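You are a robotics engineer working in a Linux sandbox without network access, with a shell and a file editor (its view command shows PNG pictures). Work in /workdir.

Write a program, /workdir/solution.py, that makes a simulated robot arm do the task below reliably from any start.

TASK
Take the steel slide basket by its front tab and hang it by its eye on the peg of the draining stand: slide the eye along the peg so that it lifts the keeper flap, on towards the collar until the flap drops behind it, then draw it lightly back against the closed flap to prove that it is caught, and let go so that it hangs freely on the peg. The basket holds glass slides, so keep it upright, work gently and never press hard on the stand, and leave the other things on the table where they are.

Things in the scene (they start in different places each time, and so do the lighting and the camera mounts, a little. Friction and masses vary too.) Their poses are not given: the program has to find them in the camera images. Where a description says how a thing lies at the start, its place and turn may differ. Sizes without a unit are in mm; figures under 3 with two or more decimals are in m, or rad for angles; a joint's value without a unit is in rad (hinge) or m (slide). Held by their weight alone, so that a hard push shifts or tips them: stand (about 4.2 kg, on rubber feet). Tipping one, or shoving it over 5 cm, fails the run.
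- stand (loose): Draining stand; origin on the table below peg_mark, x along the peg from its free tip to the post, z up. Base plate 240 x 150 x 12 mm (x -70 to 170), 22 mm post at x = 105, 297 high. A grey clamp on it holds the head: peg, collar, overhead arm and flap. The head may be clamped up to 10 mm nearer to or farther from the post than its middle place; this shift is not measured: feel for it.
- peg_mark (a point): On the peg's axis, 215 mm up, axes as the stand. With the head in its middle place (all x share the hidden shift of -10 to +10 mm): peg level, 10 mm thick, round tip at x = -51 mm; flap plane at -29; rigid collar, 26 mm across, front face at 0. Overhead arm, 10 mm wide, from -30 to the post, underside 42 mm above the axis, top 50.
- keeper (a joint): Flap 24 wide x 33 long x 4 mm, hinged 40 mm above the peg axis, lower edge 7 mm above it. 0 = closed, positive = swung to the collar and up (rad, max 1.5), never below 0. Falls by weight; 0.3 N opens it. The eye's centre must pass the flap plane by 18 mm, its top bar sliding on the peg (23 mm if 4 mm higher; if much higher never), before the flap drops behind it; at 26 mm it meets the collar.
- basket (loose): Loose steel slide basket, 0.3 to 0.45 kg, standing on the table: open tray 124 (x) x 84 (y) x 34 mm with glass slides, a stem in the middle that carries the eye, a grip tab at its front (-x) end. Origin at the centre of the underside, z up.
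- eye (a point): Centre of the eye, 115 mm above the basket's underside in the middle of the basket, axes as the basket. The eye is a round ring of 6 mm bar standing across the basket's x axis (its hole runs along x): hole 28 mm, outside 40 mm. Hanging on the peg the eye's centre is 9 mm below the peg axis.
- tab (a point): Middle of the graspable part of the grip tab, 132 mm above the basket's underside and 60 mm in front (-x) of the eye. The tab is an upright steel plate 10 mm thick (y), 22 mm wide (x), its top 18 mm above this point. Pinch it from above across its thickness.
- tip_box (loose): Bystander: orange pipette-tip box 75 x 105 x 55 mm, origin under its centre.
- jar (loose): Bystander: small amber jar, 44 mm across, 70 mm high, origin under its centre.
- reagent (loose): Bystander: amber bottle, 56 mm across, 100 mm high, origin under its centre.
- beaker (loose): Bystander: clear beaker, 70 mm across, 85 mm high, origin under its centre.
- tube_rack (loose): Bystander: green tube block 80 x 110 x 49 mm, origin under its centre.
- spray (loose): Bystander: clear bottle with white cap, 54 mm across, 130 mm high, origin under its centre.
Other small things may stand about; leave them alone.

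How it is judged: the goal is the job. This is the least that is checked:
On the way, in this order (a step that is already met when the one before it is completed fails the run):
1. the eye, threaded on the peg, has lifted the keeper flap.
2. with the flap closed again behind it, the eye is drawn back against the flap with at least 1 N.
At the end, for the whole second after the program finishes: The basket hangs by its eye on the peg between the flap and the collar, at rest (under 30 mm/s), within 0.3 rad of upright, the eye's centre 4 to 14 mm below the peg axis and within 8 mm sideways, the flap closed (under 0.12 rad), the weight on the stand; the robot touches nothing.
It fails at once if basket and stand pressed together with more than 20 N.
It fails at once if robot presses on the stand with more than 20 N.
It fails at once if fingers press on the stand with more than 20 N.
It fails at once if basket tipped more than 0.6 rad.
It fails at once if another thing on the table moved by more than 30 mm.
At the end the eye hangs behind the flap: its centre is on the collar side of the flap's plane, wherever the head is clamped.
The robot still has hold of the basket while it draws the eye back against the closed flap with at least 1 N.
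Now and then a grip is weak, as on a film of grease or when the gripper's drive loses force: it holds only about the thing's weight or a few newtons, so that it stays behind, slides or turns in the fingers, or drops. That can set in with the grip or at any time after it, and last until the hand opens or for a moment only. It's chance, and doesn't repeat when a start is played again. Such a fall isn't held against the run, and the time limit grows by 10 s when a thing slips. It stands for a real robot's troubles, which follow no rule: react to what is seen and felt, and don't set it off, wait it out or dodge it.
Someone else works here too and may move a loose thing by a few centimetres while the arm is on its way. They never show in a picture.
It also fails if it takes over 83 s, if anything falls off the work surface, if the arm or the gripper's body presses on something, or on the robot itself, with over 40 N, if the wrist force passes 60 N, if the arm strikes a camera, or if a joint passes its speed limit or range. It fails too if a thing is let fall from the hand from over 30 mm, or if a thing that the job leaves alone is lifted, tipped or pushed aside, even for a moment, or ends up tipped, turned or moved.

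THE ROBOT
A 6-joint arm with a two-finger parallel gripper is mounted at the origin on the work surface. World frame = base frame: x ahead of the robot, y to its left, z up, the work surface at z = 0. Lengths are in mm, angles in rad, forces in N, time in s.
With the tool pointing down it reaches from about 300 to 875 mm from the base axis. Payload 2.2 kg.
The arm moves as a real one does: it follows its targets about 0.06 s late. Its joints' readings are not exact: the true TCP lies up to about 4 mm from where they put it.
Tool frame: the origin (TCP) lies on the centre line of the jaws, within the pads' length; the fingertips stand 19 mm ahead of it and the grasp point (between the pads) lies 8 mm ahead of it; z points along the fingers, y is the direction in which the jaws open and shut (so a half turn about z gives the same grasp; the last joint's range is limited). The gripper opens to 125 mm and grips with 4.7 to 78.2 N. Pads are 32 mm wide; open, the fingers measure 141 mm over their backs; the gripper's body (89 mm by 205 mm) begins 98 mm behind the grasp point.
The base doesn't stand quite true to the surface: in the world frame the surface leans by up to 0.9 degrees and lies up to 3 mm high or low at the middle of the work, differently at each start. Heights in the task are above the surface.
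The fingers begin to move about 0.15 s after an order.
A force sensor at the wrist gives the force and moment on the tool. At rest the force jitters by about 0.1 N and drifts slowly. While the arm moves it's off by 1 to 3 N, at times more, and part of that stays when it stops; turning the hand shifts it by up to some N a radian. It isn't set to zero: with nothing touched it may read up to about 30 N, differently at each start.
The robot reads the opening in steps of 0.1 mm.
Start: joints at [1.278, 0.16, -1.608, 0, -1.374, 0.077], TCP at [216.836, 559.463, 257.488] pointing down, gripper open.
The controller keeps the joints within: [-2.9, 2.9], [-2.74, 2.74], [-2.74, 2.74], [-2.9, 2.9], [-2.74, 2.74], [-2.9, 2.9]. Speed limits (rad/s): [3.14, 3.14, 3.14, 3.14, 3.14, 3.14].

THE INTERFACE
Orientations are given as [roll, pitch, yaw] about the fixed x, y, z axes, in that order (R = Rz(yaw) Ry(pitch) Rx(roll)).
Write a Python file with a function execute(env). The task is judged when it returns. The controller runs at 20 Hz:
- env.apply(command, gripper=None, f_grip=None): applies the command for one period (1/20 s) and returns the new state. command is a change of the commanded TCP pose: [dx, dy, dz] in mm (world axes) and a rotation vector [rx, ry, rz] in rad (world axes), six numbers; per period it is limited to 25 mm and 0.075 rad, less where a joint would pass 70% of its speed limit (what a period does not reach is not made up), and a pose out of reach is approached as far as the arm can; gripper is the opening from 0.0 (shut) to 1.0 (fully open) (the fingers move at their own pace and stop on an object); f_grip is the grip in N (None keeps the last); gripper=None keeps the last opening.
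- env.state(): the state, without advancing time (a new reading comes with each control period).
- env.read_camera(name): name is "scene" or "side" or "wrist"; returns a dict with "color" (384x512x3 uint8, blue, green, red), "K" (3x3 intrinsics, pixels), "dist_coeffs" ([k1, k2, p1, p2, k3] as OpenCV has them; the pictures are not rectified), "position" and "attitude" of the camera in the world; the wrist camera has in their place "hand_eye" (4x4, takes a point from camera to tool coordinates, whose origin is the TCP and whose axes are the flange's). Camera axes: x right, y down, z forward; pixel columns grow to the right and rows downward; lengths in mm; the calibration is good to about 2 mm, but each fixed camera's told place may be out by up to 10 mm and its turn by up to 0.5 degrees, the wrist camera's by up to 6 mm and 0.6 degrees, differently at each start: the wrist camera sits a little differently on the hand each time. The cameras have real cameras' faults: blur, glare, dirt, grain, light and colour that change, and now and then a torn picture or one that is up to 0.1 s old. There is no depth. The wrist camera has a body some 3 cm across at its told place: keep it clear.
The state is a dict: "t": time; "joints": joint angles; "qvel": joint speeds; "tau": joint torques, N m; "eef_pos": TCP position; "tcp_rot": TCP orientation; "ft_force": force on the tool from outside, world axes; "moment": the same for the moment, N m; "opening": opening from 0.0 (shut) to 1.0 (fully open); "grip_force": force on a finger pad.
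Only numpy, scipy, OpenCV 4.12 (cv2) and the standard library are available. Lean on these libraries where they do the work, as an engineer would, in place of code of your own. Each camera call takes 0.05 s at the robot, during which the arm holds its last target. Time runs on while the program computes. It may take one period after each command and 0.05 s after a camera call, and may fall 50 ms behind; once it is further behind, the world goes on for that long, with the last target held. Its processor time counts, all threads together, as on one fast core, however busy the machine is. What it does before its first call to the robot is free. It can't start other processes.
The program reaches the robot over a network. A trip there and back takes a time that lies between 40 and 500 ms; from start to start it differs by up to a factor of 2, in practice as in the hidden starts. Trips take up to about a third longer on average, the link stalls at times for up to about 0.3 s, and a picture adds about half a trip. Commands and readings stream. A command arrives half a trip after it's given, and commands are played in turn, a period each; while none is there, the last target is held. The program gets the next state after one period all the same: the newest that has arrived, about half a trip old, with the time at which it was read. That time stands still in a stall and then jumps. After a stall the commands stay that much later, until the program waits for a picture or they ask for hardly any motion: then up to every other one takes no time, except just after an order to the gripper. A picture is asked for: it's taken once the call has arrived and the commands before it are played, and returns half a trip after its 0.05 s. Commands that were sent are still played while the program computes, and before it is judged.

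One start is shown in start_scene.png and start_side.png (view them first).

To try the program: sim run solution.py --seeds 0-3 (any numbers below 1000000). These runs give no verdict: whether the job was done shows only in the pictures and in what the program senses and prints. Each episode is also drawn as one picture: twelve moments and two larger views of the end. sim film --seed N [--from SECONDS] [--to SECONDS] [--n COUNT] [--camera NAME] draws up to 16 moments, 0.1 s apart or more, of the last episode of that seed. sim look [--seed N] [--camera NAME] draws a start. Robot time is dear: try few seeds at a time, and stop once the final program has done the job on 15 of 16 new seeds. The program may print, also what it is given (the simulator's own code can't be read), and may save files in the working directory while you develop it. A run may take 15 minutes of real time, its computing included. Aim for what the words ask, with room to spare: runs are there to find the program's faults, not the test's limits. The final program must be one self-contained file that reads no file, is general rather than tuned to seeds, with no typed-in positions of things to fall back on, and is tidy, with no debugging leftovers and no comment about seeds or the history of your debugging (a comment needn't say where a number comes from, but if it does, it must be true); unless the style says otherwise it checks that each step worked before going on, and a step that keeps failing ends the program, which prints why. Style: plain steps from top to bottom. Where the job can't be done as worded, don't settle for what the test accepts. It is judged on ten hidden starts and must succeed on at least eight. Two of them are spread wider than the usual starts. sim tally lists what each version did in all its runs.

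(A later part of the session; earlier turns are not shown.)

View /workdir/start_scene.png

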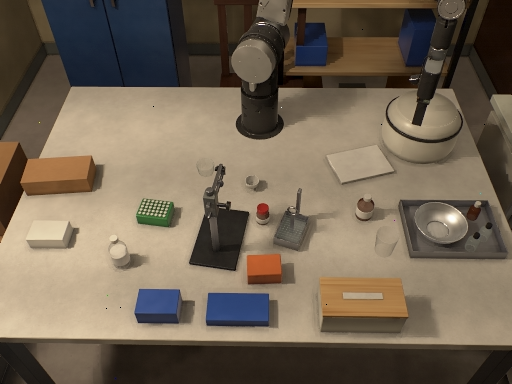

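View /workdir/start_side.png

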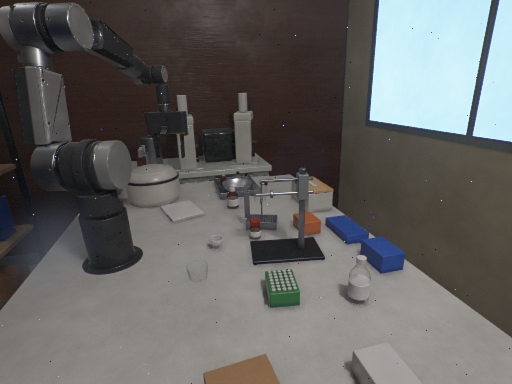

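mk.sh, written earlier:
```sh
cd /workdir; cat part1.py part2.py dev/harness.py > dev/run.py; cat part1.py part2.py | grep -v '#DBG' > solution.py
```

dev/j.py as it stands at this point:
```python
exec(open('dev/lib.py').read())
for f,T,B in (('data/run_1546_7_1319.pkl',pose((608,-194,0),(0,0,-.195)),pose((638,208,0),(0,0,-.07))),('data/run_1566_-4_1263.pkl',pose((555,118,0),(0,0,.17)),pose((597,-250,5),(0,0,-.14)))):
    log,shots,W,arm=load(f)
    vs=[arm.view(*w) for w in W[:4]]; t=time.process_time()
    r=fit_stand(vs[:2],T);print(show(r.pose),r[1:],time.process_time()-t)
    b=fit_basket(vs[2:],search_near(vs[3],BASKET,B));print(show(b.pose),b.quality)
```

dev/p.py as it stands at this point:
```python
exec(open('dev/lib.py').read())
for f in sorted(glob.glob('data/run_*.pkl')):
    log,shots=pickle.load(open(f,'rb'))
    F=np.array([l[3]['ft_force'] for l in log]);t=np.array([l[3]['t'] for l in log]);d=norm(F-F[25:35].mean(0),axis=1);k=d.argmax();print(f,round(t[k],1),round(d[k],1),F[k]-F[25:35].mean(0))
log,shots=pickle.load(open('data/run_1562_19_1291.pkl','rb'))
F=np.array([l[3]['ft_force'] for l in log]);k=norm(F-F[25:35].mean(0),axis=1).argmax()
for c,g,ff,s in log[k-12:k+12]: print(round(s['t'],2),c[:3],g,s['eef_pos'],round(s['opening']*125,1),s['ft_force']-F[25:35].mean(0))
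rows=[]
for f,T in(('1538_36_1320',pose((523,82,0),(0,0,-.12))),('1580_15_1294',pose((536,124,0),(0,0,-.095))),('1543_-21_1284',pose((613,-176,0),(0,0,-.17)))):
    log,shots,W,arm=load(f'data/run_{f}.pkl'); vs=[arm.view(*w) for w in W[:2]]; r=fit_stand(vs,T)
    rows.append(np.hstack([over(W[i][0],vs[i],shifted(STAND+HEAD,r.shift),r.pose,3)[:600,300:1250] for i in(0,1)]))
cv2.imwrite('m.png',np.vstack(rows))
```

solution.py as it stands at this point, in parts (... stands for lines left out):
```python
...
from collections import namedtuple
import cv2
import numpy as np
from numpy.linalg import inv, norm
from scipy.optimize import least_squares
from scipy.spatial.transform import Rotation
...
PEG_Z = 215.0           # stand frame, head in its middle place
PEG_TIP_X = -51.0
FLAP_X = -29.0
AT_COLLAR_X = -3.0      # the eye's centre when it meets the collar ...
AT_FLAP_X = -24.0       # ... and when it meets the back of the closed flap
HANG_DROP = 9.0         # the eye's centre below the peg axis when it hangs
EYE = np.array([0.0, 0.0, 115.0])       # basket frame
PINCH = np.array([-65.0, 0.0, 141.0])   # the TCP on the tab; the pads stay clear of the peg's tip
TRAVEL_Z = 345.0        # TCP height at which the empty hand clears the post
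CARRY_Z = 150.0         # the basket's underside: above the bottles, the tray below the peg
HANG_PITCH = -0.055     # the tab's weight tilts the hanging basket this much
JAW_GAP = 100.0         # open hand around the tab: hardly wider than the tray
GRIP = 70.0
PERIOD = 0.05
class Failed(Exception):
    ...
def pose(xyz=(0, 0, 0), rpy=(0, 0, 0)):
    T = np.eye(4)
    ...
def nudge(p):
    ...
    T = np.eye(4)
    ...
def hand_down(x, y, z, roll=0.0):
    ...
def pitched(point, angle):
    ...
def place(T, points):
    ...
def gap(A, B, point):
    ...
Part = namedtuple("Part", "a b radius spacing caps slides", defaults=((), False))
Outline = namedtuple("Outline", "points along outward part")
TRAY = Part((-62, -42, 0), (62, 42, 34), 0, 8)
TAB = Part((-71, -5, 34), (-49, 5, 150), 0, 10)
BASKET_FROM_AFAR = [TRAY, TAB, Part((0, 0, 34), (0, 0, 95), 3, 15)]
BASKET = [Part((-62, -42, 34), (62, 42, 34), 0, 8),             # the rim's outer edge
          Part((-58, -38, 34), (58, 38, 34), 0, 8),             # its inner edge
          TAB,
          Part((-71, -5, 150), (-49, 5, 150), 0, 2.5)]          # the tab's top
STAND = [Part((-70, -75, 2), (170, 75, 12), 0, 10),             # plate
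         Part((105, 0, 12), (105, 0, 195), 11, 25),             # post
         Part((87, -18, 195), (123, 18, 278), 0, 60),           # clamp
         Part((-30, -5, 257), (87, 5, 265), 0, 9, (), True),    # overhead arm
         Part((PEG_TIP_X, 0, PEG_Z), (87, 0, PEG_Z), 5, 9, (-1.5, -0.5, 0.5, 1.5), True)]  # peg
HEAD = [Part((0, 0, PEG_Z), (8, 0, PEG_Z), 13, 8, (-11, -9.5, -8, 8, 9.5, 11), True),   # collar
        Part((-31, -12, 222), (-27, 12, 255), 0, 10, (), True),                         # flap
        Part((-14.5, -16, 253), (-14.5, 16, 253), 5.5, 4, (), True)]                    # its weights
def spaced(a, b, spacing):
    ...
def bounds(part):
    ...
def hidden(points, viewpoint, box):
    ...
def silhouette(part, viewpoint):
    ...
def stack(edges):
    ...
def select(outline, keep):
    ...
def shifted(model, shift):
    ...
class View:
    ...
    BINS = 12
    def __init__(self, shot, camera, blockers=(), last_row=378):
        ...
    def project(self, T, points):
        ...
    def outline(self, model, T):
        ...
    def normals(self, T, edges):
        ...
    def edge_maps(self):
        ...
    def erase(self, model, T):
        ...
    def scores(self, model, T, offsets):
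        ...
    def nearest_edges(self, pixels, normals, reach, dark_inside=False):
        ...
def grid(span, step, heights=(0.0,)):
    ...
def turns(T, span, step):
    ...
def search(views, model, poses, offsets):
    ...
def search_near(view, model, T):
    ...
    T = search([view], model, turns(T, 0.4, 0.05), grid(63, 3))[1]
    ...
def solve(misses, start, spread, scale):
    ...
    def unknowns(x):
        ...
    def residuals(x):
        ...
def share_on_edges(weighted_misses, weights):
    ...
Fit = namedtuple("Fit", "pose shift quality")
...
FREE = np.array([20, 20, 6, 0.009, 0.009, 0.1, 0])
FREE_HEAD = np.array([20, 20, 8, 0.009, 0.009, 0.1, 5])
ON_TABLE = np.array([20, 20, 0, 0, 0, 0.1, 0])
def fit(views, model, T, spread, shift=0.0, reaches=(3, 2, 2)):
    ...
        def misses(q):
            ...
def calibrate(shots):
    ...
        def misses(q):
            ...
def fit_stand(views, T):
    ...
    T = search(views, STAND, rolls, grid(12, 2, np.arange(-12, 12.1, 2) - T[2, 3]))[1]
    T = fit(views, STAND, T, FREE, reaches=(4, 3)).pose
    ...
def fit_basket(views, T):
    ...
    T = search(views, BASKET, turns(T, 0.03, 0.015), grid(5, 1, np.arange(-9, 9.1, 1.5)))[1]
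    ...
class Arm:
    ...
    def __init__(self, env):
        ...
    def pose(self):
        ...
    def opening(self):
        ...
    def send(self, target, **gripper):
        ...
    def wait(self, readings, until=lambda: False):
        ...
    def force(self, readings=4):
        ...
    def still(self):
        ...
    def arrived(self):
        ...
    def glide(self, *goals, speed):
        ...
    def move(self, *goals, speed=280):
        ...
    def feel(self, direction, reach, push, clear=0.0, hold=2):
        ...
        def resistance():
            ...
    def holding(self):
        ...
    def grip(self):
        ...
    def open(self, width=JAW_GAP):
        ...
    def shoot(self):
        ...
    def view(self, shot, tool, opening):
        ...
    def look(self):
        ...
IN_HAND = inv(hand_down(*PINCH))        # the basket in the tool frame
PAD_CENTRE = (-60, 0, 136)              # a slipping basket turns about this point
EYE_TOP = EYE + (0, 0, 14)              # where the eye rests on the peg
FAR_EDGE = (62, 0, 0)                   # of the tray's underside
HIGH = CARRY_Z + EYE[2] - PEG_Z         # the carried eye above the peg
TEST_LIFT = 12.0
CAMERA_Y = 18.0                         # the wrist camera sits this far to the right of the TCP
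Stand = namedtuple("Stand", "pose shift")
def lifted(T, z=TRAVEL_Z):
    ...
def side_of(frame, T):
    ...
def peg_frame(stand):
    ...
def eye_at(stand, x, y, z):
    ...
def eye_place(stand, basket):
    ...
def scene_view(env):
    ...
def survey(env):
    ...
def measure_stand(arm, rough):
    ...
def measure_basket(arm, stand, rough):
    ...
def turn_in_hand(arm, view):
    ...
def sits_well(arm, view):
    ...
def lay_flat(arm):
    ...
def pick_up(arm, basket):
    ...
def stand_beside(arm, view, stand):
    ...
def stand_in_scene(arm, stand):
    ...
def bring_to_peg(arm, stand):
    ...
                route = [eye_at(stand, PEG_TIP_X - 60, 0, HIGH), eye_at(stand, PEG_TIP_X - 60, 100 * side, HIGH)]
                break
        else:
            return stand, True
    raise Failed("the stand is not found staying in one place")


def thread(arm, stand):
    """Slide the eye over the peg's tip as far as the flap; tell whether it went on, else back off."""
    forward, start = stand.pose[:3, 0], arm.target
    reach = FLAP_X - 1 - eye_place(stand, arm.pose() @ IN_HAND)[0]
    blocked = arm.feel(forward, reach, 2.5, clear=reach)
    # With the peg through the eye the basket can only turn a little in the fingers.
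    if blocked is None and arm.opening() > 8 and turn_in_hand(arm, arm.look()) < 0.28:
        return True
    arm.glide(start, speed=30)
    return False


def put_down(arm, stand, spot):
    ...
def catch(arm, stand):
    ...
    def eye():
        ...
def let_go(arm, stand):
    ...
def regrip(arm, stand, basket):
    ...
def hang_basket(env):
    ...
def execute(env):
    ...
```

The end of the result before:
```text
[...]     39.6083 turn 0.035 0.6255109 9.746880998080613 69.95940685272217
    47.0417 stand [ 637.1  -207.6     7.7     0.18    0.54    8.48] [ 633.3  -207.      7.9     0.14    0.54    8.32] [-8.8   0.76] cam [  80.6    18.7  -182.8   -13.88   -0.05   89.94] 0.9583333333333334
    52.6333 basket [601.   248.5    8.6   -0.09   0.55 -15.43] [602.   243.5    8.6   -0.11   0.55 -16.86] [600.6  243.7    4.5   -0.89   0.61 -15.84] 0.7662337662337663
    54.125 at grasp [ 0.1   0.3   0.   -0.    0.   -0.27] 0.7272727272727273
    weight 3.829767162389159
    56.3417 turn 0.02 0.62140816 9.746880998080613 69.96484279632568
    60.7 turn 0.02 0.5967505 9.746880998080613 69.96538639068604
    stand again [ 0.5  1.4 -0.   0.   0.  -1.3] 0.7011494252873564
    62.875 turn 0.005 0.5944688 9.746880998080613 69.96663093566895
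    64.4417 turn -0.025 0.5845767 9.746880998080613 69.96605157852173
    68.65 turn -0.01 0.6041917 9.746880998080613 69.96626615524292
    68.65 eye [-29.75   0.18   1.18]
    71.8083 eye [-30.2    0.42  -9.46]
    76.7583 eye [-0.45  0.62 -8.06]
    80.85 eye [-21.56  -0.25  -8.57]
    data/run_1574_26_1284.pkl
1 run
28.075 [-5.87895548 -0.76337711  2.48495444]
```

```bash
cd /workdir; grep -c -e DBG -e 'show(' solution.py; sim run solution.py --seeds 1000-1007
```

```text
0
seed 1000: ran (42.53 s, 1.36 s of it while the program computed)
  peaks (forces smoothed over 0.04 s; joint_speed as a share of its limit): {'wrist_N': 8.05, 'joint_speed': 0.32}; upsets: ['basket was moved 30 mm at 7.8 s']
  printed:
    The basket hangs on the peg behind the flap.
seed 1001: ran (52.66 s, 1.81 s of it while the program computed)
  peaks (forces smoothed over 0.04 s; joint_speed as a share of its limit): {'wrist_N': 6.47, 'joint_speed': 0.38}; upsets: ['basket was moved 31 mm at 12.9 s']
  printed:
    The basket hangs on the peg behind the flap.
seed 1002: ran (44.02 s, 1.72 s of it while the program computed)
  peaks (forces smoothed over 0.04 s; joint_speed as a share of its limit): {'wrist_N': 8.22, 'joint_speed': 0.32}
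  printed:
    The basket hangs on the peg behind the flap.
seed 1003: ran (47.67 s, 1.57 s of it while the program computed)
  peaks (forces smoothed over 0.04 s; joint_speed as a share of its limit): {'wrist_N': 7.19, 'joint_speed': 0.36}; upsets: ['basket was moved 34 mm at 10.3 s']
  printed:
    The basket hangs on the peg behind the flap.
seed 1004: ran (47.2 s, 1.63 s of it while the program computed)
  peaks (forces smoothed over 0.04 s; joint_speed as a share of its limit): {'wrist_N': 11.99, 'joint_speed': 0.33}; upsets: ['basket was moved 32 mm at 10.7 s']
  printed:
    The basket hangs on the peg behind the flap.
seed 1005: ran (47.13 s, 1.53 s of it while the program computed)
  peaks (forces smoothed over 0.04 s; joint_speed as a share of its limit): {'wrist_N': 7.78, 'joint_speed': 0.35}
  printed:
    The basket hangs on the peg behind the flap.
seed 1006: ran (45.67 s, 2.62 s of it while the program computed)
  peaks (forces smoothed over 0.04 s; joint_speed as a share of its limit): {'wrist_N': 5.3, 'joint_speed': 0.35}; upsets: ['basket was moved 27 mm at 9.6 s']
  printed:
    Stopped: the stand is not found staying in one place.
seed 1007: ran (46.28 s, 1.96 s of it while the program computed)
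  peaks (forces smoothed over 0.04 s; joint_speed as a share of its limit): {'wrist_N': 9.6, 'joint_speed': 0.36}; upsets: ['basket was moved 19 mm at 11.9 s']
  printed:
    The basket hangs on the peg behind the flap.
seed 1000 drawn, picture: /workdir/pics/film_31_1000.png
seed 1001 drawn, picture: /workdir/pics/film_31_1001.png
seed 1002 drawn, picture: /workdir/pics/film_31_1002.png
seed 1003 drawn, picture: /workdir/pics/film_31_1003.png
seed 1004 drawn, picture: /workdir/pics/film_31_1004.png
seed 1005 drawn, picture: /workdir/pics/film_31_1005.png
seed 1006 drawn, picture: /workdir/pics/film_31_1006.png
seed 1007 drawn, picture: /workdir/pics/film_31_1007.png
8 run
```

```bash
cd /workdir; (cat dev/run.py; cat <<'E'
_sis=stand_in_scene
def stand_in_scene(a,s):
    r=_sis(a,s); print('scene',show(inv(s.pose)@r)); return r
E
) > dev/r2.py; sim run dev/r2.py --seeds 1006
```

View /workdir/pics/film_31_1006.png

```text
seed 1006: ran (47.61 s, 2.09 s of it while the program computed)
  peaks (forces smoothed over 0.04 s; joint_speed as a share of its limit): {'wrist_N': 8.73, 'joint_speed': 0.35}; upsets: ['basket was moved 27 mm at 9.5 s']
  printed:
    survey 0.74918824 [521.   148.     0.     0.     0.    -6.88] 0.72582823 [ 550.   -218.      0.      0.      0.    -20.63]
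    6.125 stand [515.   136.     0.     0.     0.    -5.44] [520.6  134.3    5.8    0.42  -0.41  -6.46] [-2.   0.8] cam [  73.7    20.2  -189.8   -14.     -0.     89.84] 0.9791666666666666
    10.4583 basket [ 544.   -233.      3.7     0.51   -0.29  -20.63] [ 571.   -239.      3.7     0.52   -0.28  -22.06] [ 569.8  -237.5    -0.6     0.37   -0.32  -22.31] 0.319672131147541
    13.7667 basket [ 570.   -239.      3.7     0.52   -0.28  -22.06] [ 571.   -238.      3.7     0.52   -0.28  -22.06] [ 569.5  -236.9    -0.3     0.48    0.01  -22.34] 0.5266666666666666
    15.0917 at grasp [0.9  0.3  0.   0.   0.   0.31] 0.7012987012987013
    weight 3.632185704536062
    17.2333 turn 0.005 0.629888 9.61692258477287 69.98867869377136
    scene [ 5.2 14.6 -0.1 -0.   0.   0.1]
    20.975 turn -0.025 0.6839444 9.61692258477287 69.98885035514832
    stand again [ 1.1  -1.   -0.   -0.    0.   -0.61] 0.725
    22.7333 turn -0.025 0.6841319 9.61692258477287 69.98870730400085
    scene [ 5.   15.   -0.1  -0.    0.   -0.19]
    24.5 turn -0.025 0.66044784 9.61692258477287 69.98884320259094
    scene [ 5.1  15.   -0.1  -0.    0.   -0.08]
    28.8 turn -0.055 0.6475099 9.61692258477287 69.98952984809875
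    28.8 eye [-29.33   0.07   1.02]
    31.8083 eye [-29.71  -0.05 -10.6 ]
    36.1583 eye [-2.9  -0.09 -9.24]
    40.0083 eye [-23.98   0.15 -10.02]
    44.1333 hanging [-11.44   2.4   -9.06] 0.44029850746268656
    44.4667 hanging [-11.68   2.6   -9.08] 0.48148148148148145
    44.7333 hanging [-11.33   2.98  -9.06] 0.5373134328358209
    The basket hangs on the peg behind the flap.
    data/run_1547_25_1321.pkl
seed 1006 drawn, picture: /workdir/pics/film_32_1006.png
1 run
```

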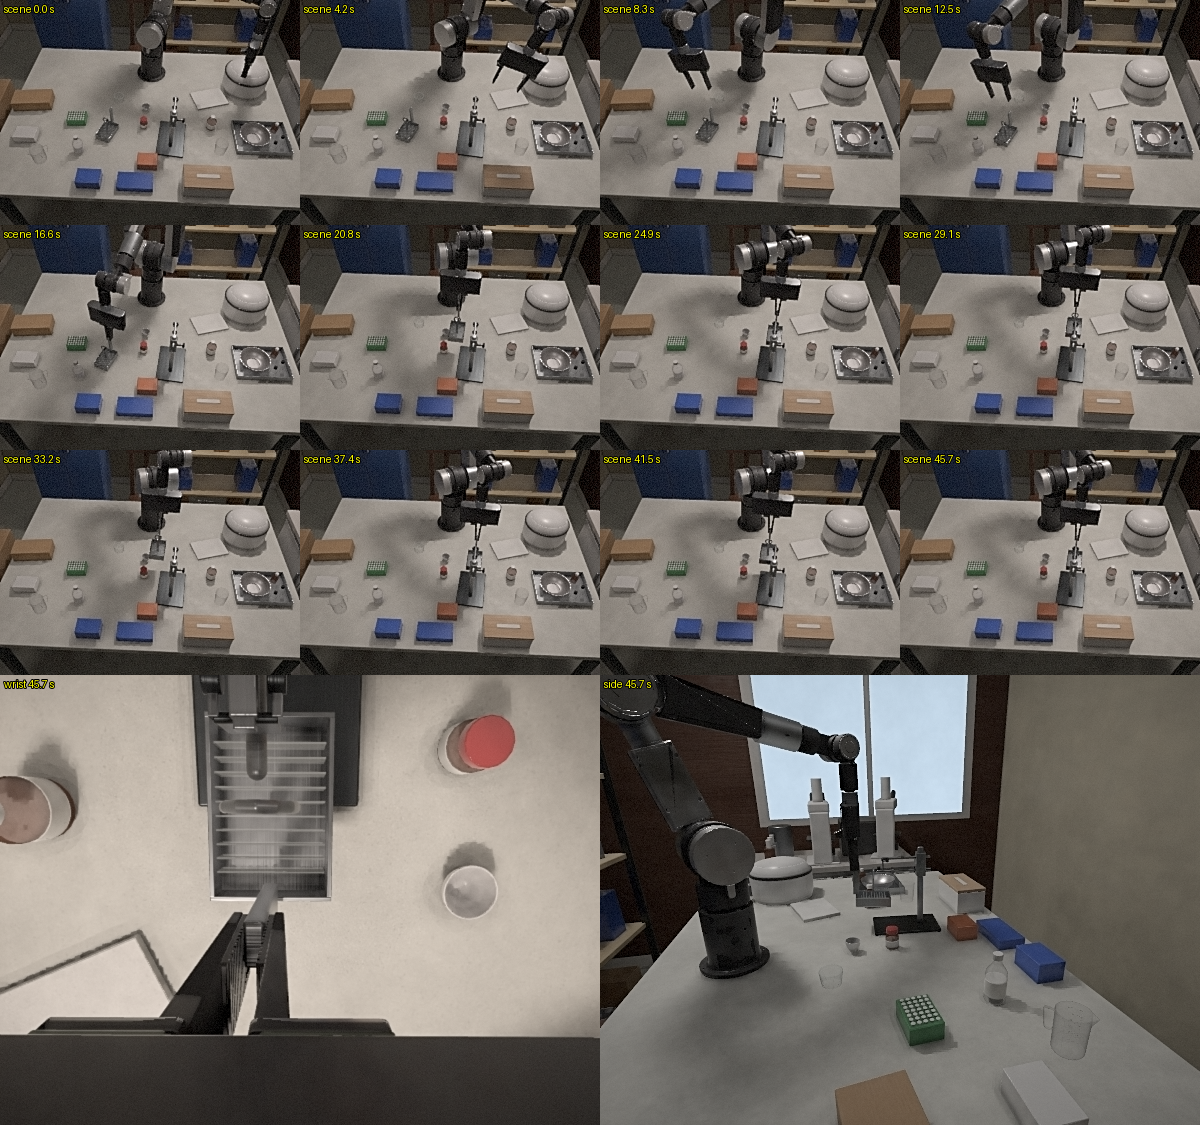

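```bash
cd /workdir; cat > dev/r.py <<'E'
exec(open('dev/lib.py').read())
rng=np.random.default_rng(0);U=[];M=[]
for f in sorted(glob.glob('data/run_*.pkl')):
    log,shots=pickle.load(open(f,'rb')); S=[(c,s) for n,c,s in shots if n=='scene']
    if len(S)<4: continue
    class E:
        def read_camera(s,n): return S[0][0]
    import io,contextlib
    with contextlib.redirect_stdout(io.StringIO()): T=survey(E())[0]@pose((0,0,4))
    V=[View(c,pose(c['position'],c['attitude'])) for c,s in S[1:4]]
    m=fit([V[0]],STAND,search_near(V[0],STAND,T),ON_TABLE).pose; out=[]
    for v in V[1:]:
        b=search_near(v,STAND,T); best=v.scores(STAND,b,grid(0,1))[0]
        U.append(v.scores(STAND,m,grid(2,1)).max()/best); mm=[]
        for k in range(24):
            d=rng.uniform(16,35);th=k*np.pi/12; mm.append(v.scores(STAND,m@pose((d*np.cos(th),d*np.sin(th),0)),grid(2,1)).max()/best)
        M+=mm; out.append('%.2f gap %.1f moved<=%.2f'%(U[-1],gap(b,m,(-51,0,215)),max(mm)))
    print(f[9:20],*out,sep=' | ')
print(min(U),np.percentile(M,[50,90,99,100]))
E
OMP_NUM_THREADS=1 python3 dev/r.py
```

```text
1528_-10_12 | 1.00 gap 1.2 moved<=0.91 | 0.99 gap 0.8 moved<=0.88
1532_41_130 | 1.00 gap 1.6 moved<=0.92 | 1.00 gap 1.6 moved<=0.78
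1538_36_132 | 0.99 gap 4.7 moved<=0.89 | 1.00 gap 3.2 moved<=0.90
1543_-21_12 | 0.99 gap 3.5 moved<=0.86 | 1.00 gap 2.5 moved<=0.86
1547_25_132 | 1.00 gap 2.6 moved<=0.91 | 1.00 gap 5.6 moved<=0.96
1554_18_130 | 1.00 gap 0.8 moved<=0.84 | 1.00 gap 1.8 moved<=0.79
1562_19_129 | 1.00 gap 1.7 moved<=0.87 | 1.00 gap 1.7 moved<=0.85
1563_34_127 | 1.00 gap 2.4 moved<=0.78 | 1.00 gap 1.2 moved<=0.84
1574_26_128 | 1.00 gap 4.2 moved<=0.92 | 1.00 gap 2.7 moved<=0.89
1580_15_129 | 1.00 gap 2.2 moved<=0.83 | 1.00 gap 4.9 moved<=0.93
1586_20_126 | 1.00 gap 2.2 moved<=0.80 | 1.00 gap 2.2 moved<=0.88
0.9915038 [0.6  0.8  0.91 0.96]
```

```bash
cd /workdir; python3 - <<'E'
s=open('part2.py').read()
a=s.index("def stand_in_scene(");b=s.index("def thread(")
s=s[:a]+'''def stand_in_scene(view, near):
    """The stand's pose by the scene camera: not true enough to aim by, but it shows a change."""
    return fit([view], STAND, search_near(view, STAND, near), ON_TABLE).pose


def has_left(view, marked):
    """Whether a scene picture shows the stand clearly better somewhere else than at the marked pose."""
    found = stand_in_scene(view, marked)
    here, there = (view.scores(STAND, T, grid(3, 1)).max() for T in (marked, found))
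    return here < 0.93 * there and gap(found, marked, (0, 0, 0)) > 10


def bring_to_peg(arm, stand):
    """Carry the eye to just in front of the peg's tip; return the stand and whether the grip has held."""
    side, alarm = side_of(stand.pose, arm.target), False
    route = [pose((0, 0, CARRY_Z - TEST_LIFT)) @ arm.target]
    for _ in range(5):
        # Beside the head: is the stand still where it was measured?
        arm.move(*route, eye_at(stand, -30, CAMERA_Y + 115 * side, HIGH), speed=160)
        marked, view, route = stand_in_scene(scene_view(arm.env), stand.pose), arm.look(), []
        if not sits_well(arm, view):
            return stand, False
        found = stand_beside(arm, view, stand)
        print("stand again", show(inv(stand.pose) @ found.pose), found.quality)  #DBG
        if found.quality < 0.5:
            continue
        if gap(found.pose, stand.pose, (PEG_TIP_X, 0, PEG_Z)) > 5:
            stand, alarm = Stand(found.pose, stand.shift), False
            continue
        # In front of the peg, coming down as late as possible: tall things may stand there.
        # The scene camera watches the stand, unless the wrist camera has just disproved its alarm.
        for x, z in ((PEG_TIP_X - 30, HIGH), (PEG_TIP_X - 11, 1)):
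            arm.move(eye_at(stand, x, 0, z), speed=120)
            if not sits_well(arm, arm.look()):
                return stand, False
            if not alarm and has_left(scene_view(arm.env), marked):
                print("The stand seems to have been moved: looking again.")
                route, alarm = [eye_at(stand, PEG_TIP_X - 60, y, HIGH) for y in (0, 100 * side)], True
                break
        else:
            return stand, True
    raise Failed("the stand is not found staying in one place")


'''+s[b:]
open('part2.py','w').write(s)
E
sh mk.sh; awk 'length>120' solution.py; sim run solution.py --seeds 2000-2007 | grep -v drawn
```

```text
seed 2000: ran (46.21 s, 2.29 s of it while the program computed)
  peaks (forces smoothed over 0.04 s; joint_speed as a share of its limit): {'wrist_N': 6.55, 'joint_speed': 0.28}; upsets: ['basket was moved 18 mm at 8.9 s']
  printed:
    The basket hangs on the peg behind the flap.
seed 2001: ran (47.04 s, 1.49 s of it while the program computed)
  peaks (forces smoothed over 0.04 s; joint_speed as a share of its limit): {'wrist_N': 7.98, 'joint_speed': 0.36}
  printed:
    The basket hangs on the peg behind the flap.
seed 2002: ran (42.78 s, 1.81 s of it while the program computed)
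  peaks (forces smoothed over 0.04 s; joint_speed as a share of its limit): {'wrist_N': 7.49, 'joint_speed': 0.35}
  printed:
    The basket hangs on the peg behind the flap.
seed 2003: ran (43.4 s, 1.98 s of it while the program computed)
  peaks (forces smoothed over 0.04 s; joint_speed as a share of its limit): {'wrist_N': 6.96, 'joint_speed': 0.35}
  printed:
    The basket hangs on the peg behind the flap.
seed 2004: ran (44.23 s, 1.59 s of it while the program computed)
  peaks (forces smoothed over 0.04 s; joint_speed as a share of its limit): {'wrist_N': 11.63, 'joint_speed': 0.31}; upsets: ['basket was moved 35 mm at 8.7 s']
  printed:
    The basket hangs on the peg behind the flap.
seed 2005: ran (47.58 s, 1.8 s of it while the program computed)
  peaks (forces smoothed over 0.04 s; joint_speed as a share of its limit): {'wrist_N': 6.77, 'joint_speed': 0.37}; upsets: ['basket was moved 27 mm at 11.1 s']
  printed:
    The basket hangs on the peg behind the flap.
seed 2006: ran (44.4 s, 1.92 s of it while the program computed)
  peaks (forces smoothed over 0.04 s; joint_speed as a share of its limit): {'wrist_N': 8.5, 'joint_speed': 0.3}; upsets: ['basket was moved 24 mm at 9.1 s']
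  printed:
    The basket hangs on the peg behind the flap.
seed 2007: ran (43.2 s, 1.29 s of it while the program computed)
  peaks (forces smoothed over 0.04 s; joint_speed as a share of its limit): {'wrist_N': 7.94, 'joint_speed': 0.34}; upsets: ['basket was moved 34 mm at 8.2 s']
  printed:
    The basket hangs on the peg behind the flap.
8 run
```

```bash
cd /workdir; sim run solution.py --seeds 2008-2015 | grep -v drawn; python3 -c "
import cv2,numpy as np,glob
I=[cv2.imread(sorted(glob.glob(f'pics/film_*_{s}.png'))[-1])[675:] for s in range(2000,2016)]
I=[np.hstack([i[20:320,150:400],cv2.resize(i[90:270,780:1000],(366,300))]) for i in I]
cv2.imwrite('m.png',np.vstack([np.hstack(I[k:k+3]+[0*I[0]]*(3-len(I[k:k+3]))) for k in range(0,16,3)]))"
```

View /workdir/m.png

```text
seed 2008: ran (44.18 s, 1.81 s of it while the program computed)
  peaks (forces smoothed over 0.04 s; joint_speed as a share of its limit): {'wrist_N': 8.06, 'joint_speed': 0.35}
  printed:
    The basket hangs on the peg behind the flap.
seed 2009: ran (55.75 s, 1.91 s of it while the program computed)
  peaks (forces smoothed over 0.04 s; joint_speed as a share of its limit): {'wrist_N': 10.89, 'joint_speed': 0.34}; upsets: ['basket was moved 31 mm at 10.3 s']
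  printed:
    The basket was moved, or the grip was weak: trying again.
    The basket hangs on the peg behind the flap.
seed 2010: ran (44.61 s, 1.66 s of it while the program computed)
  peaks (forces smoothed over 0.04 s; joint_speed as a share of its limit): {'wrist_N': 10.28, 'joint_speed': 0.42}
  printed:
    The basket hangs on the peg behind the flap.
seed 2011: ran (73.18 s, 2.39 s of it while the program computed)
  peaks (forces smoothed over 0.04 s; joint_speed as a share of its limit): {'wrist_N': 8.32, 'joint_speed': 0.35}; upsets: ['basket was moved 30 mm at 10.5 s']
  printed:
    The basket slipped: gripping it anew.
    The basket hangs on the peg behind the flap.
seed 2012: ran (48.13 s, 2.14 s of it while the program computed)
  peaks (forces smoothed over 0.04 s; joint_speed as a share of its limit): {'wrist_N': 8.1, 'joint_speed': 0.39}
  printed:
    The basket hangs on the peg behind the flap.
seed 2013: ran (42.89 s, 2.17 s of it while the program computed)
  peaks (forces smoothed over 0.04 s; joint_speed as a share of its limit): {'wrist_N': 8.11, 'joint_speed': 0.41}; upsets: ['basket was moved 24 mm at 8.6 s']
  printed:
    The basket hangs on the peg behind the flap.
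seed 2014: ran (46.33 s, 1.78 s of it while the program computed)
  peaks (forces smoothed over 0.04 s; joint_speed as a share of its limit): {'wrist_N': 8.15, 'joint_speed': 0.35}; upsets: ['basket was moved 28 mm at 8.7 s']
  printed:
    The basket hangs on the peg behind the flap.
seed 2015: ran (46.82 s, 2.49 s of it while the program computed)
  peaks (forces smoothed over 0.04 s; joint_speed as a share of its limit): {'wrist_N': 8.87, 'joint_speed': 0.43}; upsets: ['basket was moved 31 mm at 9.3 s']
  printed:
    The basket hangs on the peg behind the flap.
8 run
```

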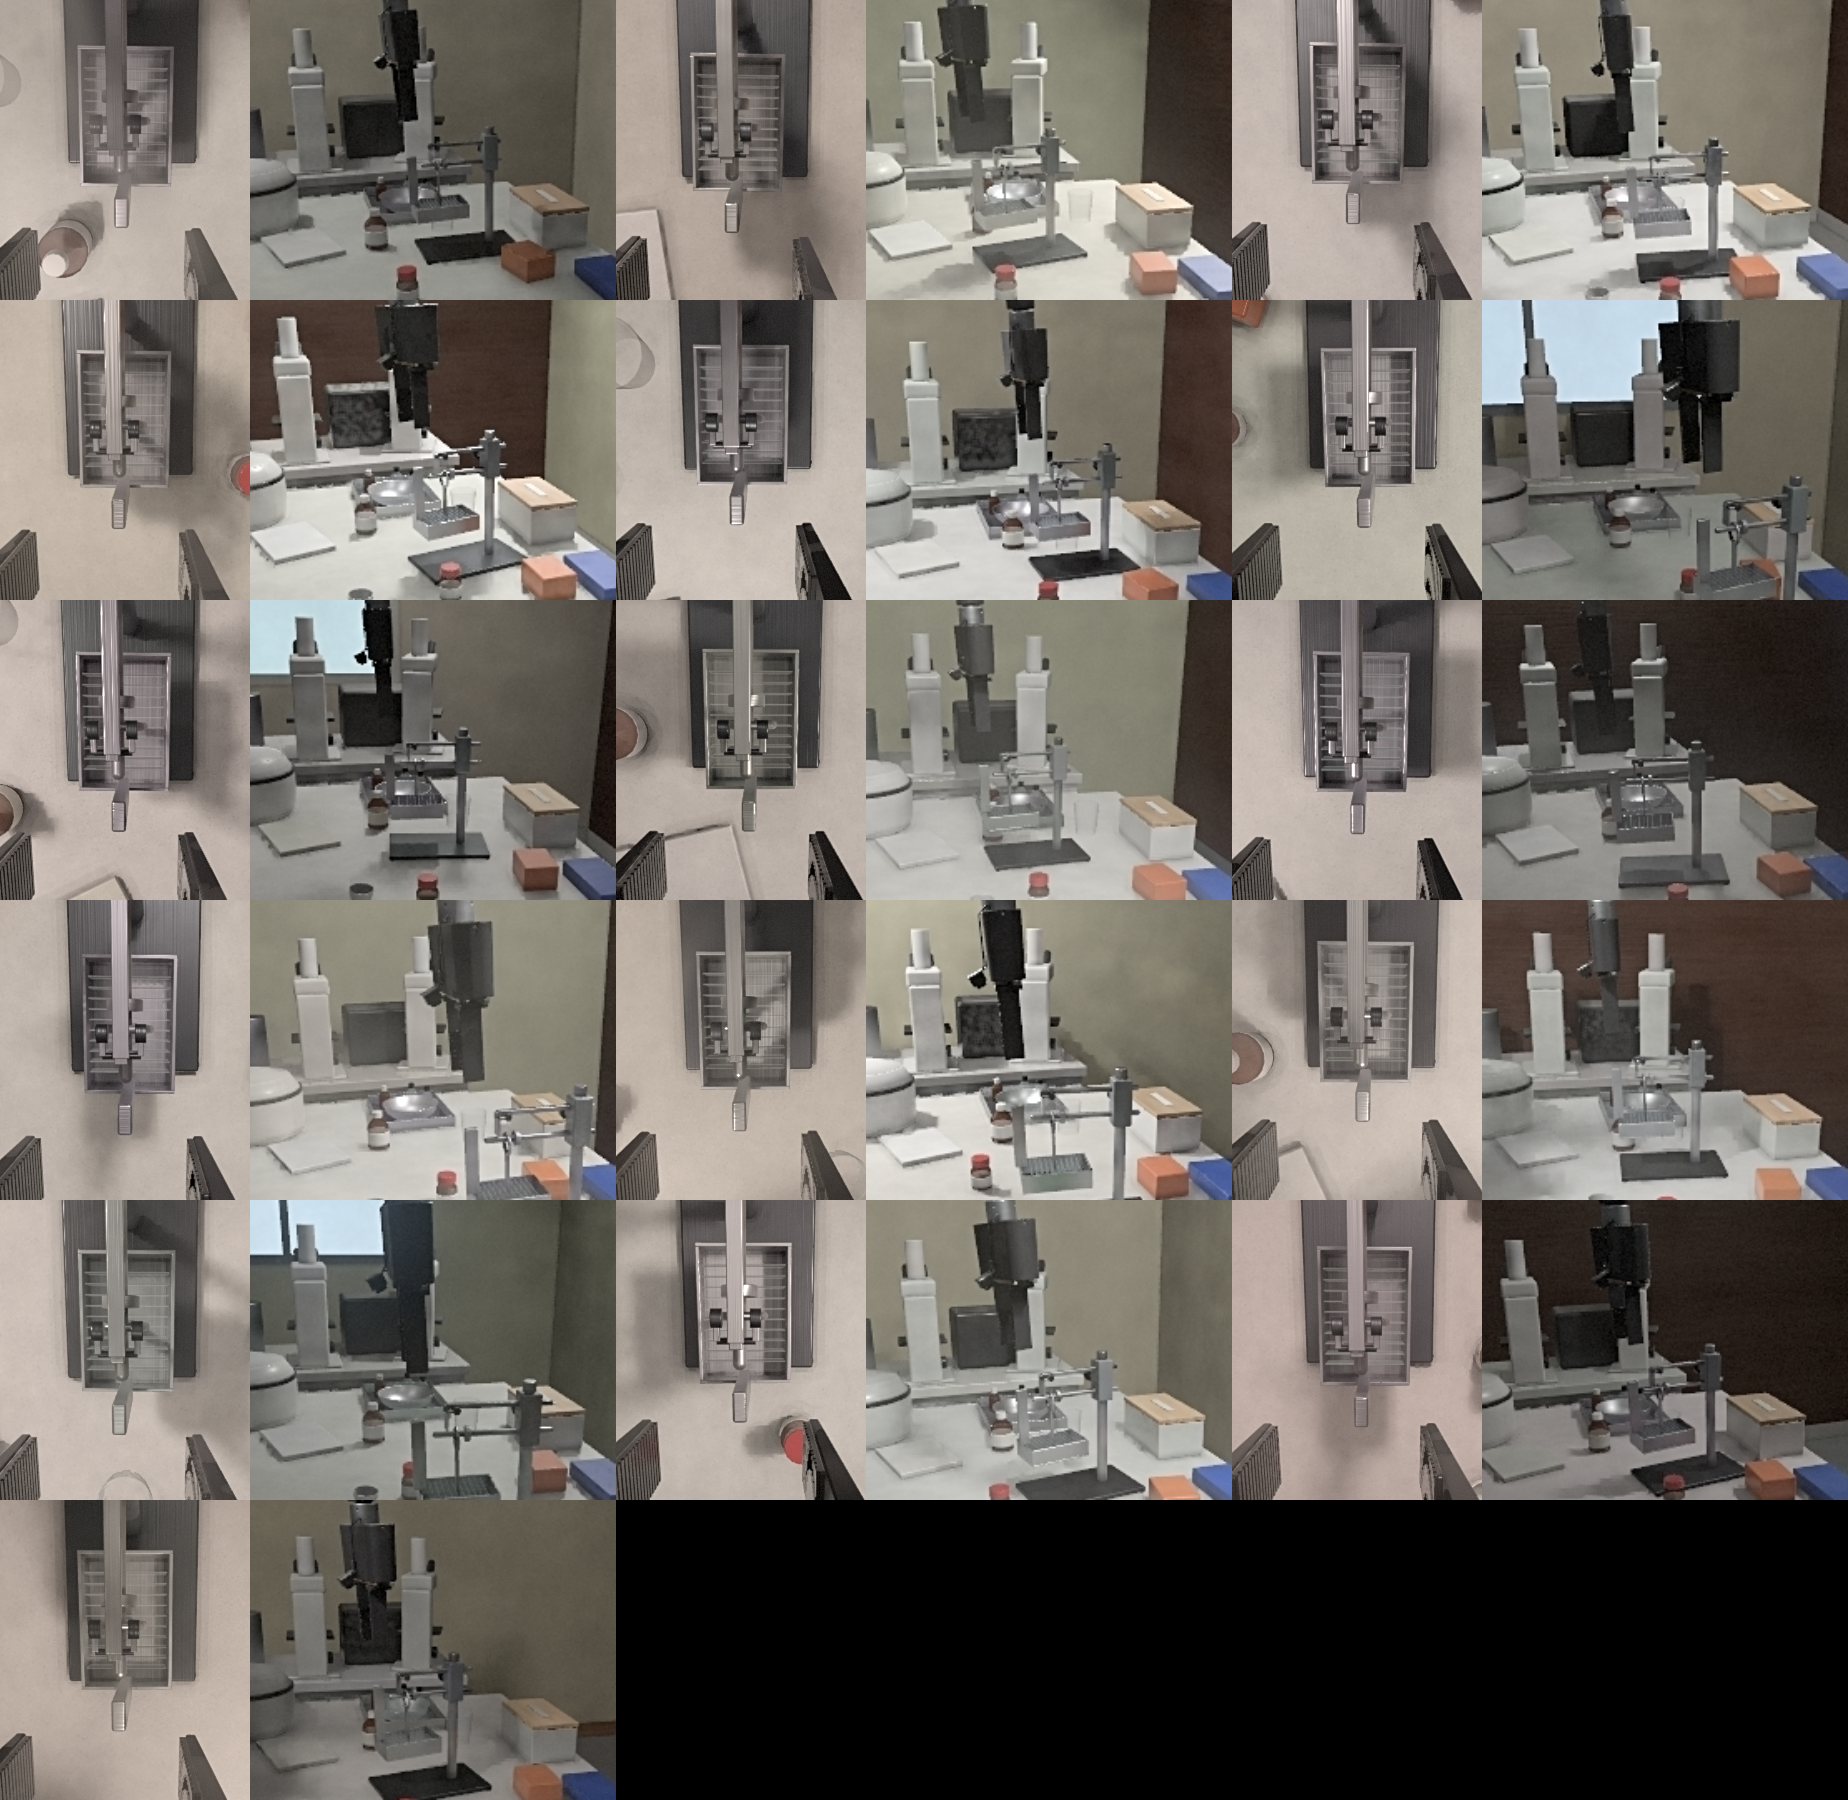

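```bash
cd /workdir; sim film --seed 2011 --from 17 --to 42 --n 16 --camera side; sim tally | tail -8; grep -n -i -e DBG -e seed -e 'open(' -e pickle solution.py; python3 -c "import solution"; rm -f part1.py.bak m*.png; mv part1.py part2.py mk.sh dev/; ls; ls -t pics | head -1
```

```text
picture: /workdir/pics/part_0_2011.png
version 7, dev/injB.py: 1 runs, on seeds 8; peak wrist force 7 N, highest fall 2 mm, largest shift of a thing to be left alone 0 mm
version 8, dev/injC.py: 1 runs, on seeds 9; peak wrist force 8 N, highest fall 0 mm, largest shift of a thing to be left alone 0 mm
version 9, dev/run.py: 6 runs, on seeds 10-15; peak wrist force 15 N, highest fall 0 mm, largest shift of a thing to be left alone 0 mm
version 10, dev/reach.py: 1 runs, on seeds 0; peak wrist force 2 N, highest fall 0 mm, largest shift of a thing to be left alone 0 mm
version 11, dev/injM.py: 1 runs, on seeds 16; peak wrist force 9 N, highest fall 0 mm, largest shift of a thing to be left alone 0 mm
version 12, solution.py: 8 runs, on seeds 1000-1007; peak wrist force 12 N, highest fall 0 mm, largest shift of a thing to be left alone 0 mm
version 13, dev/r2.py: 1 runs, on seeds 1006; peak wrist force 9 N, highest fall 0 mm, largest shift of a thing to be left alone 0 mm
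version 14, solution.py as it stands: 16 runs, on seeds 2000-2015; peak wrist force 12 N, highest fall 0 mm, largest shift of a thing to be left alone 0 mm
479:    def open(self, width=JAW_GAP):
559:    arm.open(125)
616:    arm.open()
706:        arm.open()
750:    arm.open(70)
data
dev
pics
solution.py
start_scene.png
start_side.png
part_0_2011.png
```

View /workdir/pics/part_0_2011.png

```bash
cd /workdir; sim tally | head -7
```

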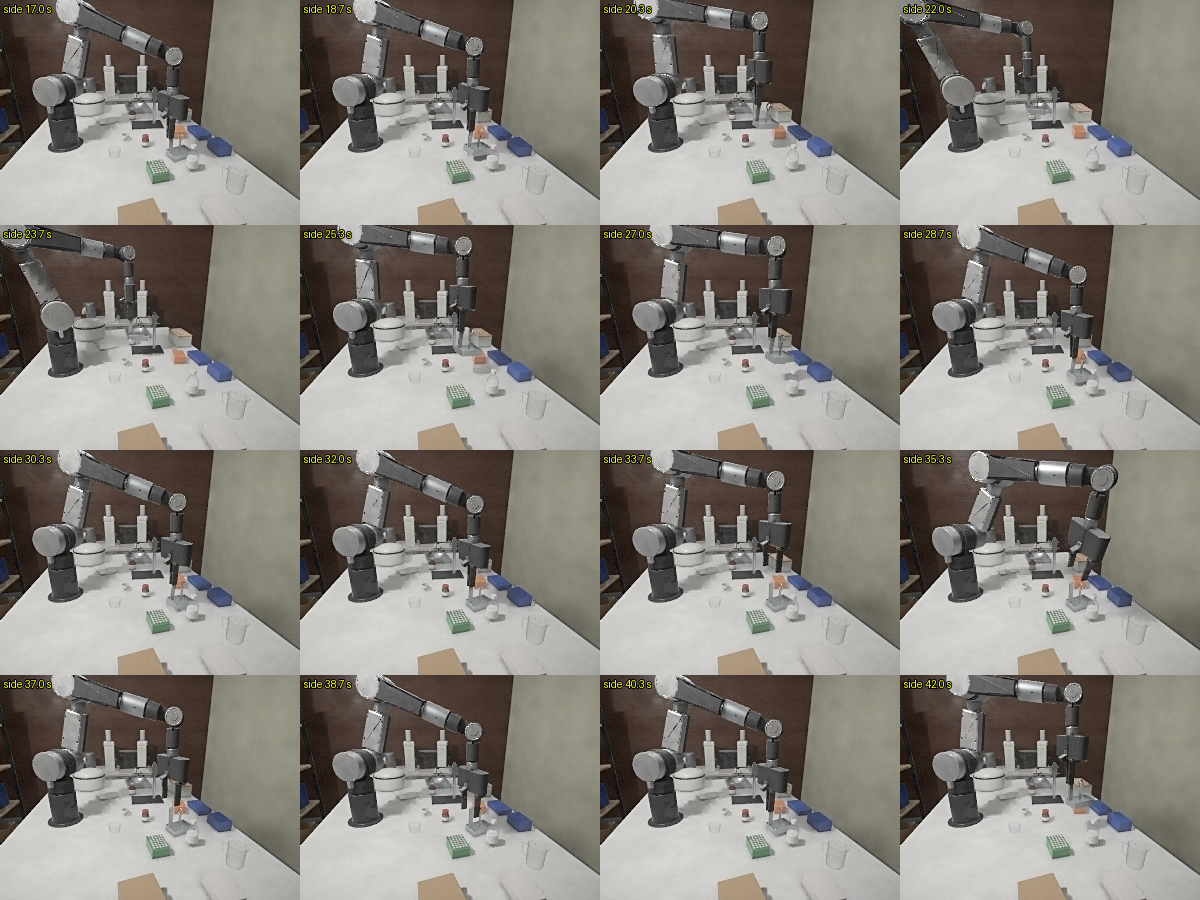

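```text
versions 1-2: 3 runs
version 3, dev/survey2.py: 2 runs, on seeds 3-4; peak wrist force 16 N, highest fall 0 mm, largest shift of a thing to be left alone 0 mm
version 4, dev/run.py: 2 runs, on seeds 0-1; peak wrist force 9 N, highest fall 0 mm, largest shift of a thing to be left alone 0 mm
version 5, dev/run.py: 5 runs, on seeds 2-6; peak wrist force 15 N, highest fall 0 mm, largest shift of a thing to be left alone 0 mm
version 6, dev/injA.py: 1 runs, on seeds 7; peak wrist force 7 N, highest fall 1 mm, largest shift of a thing to be left alone 0 mm
version 7, dev/injB.py: 1 runs, on seeds 8; peak wrist force 7 N, highest fall 2 mm, largest shift of a thing to be left alone 0 mm
version 8, dev/injC.py: 1 runs, on seeds 9; peak wrist force 8 N, highest fall 0 mm, largest shift of a thing to be left alone 0 mm
```

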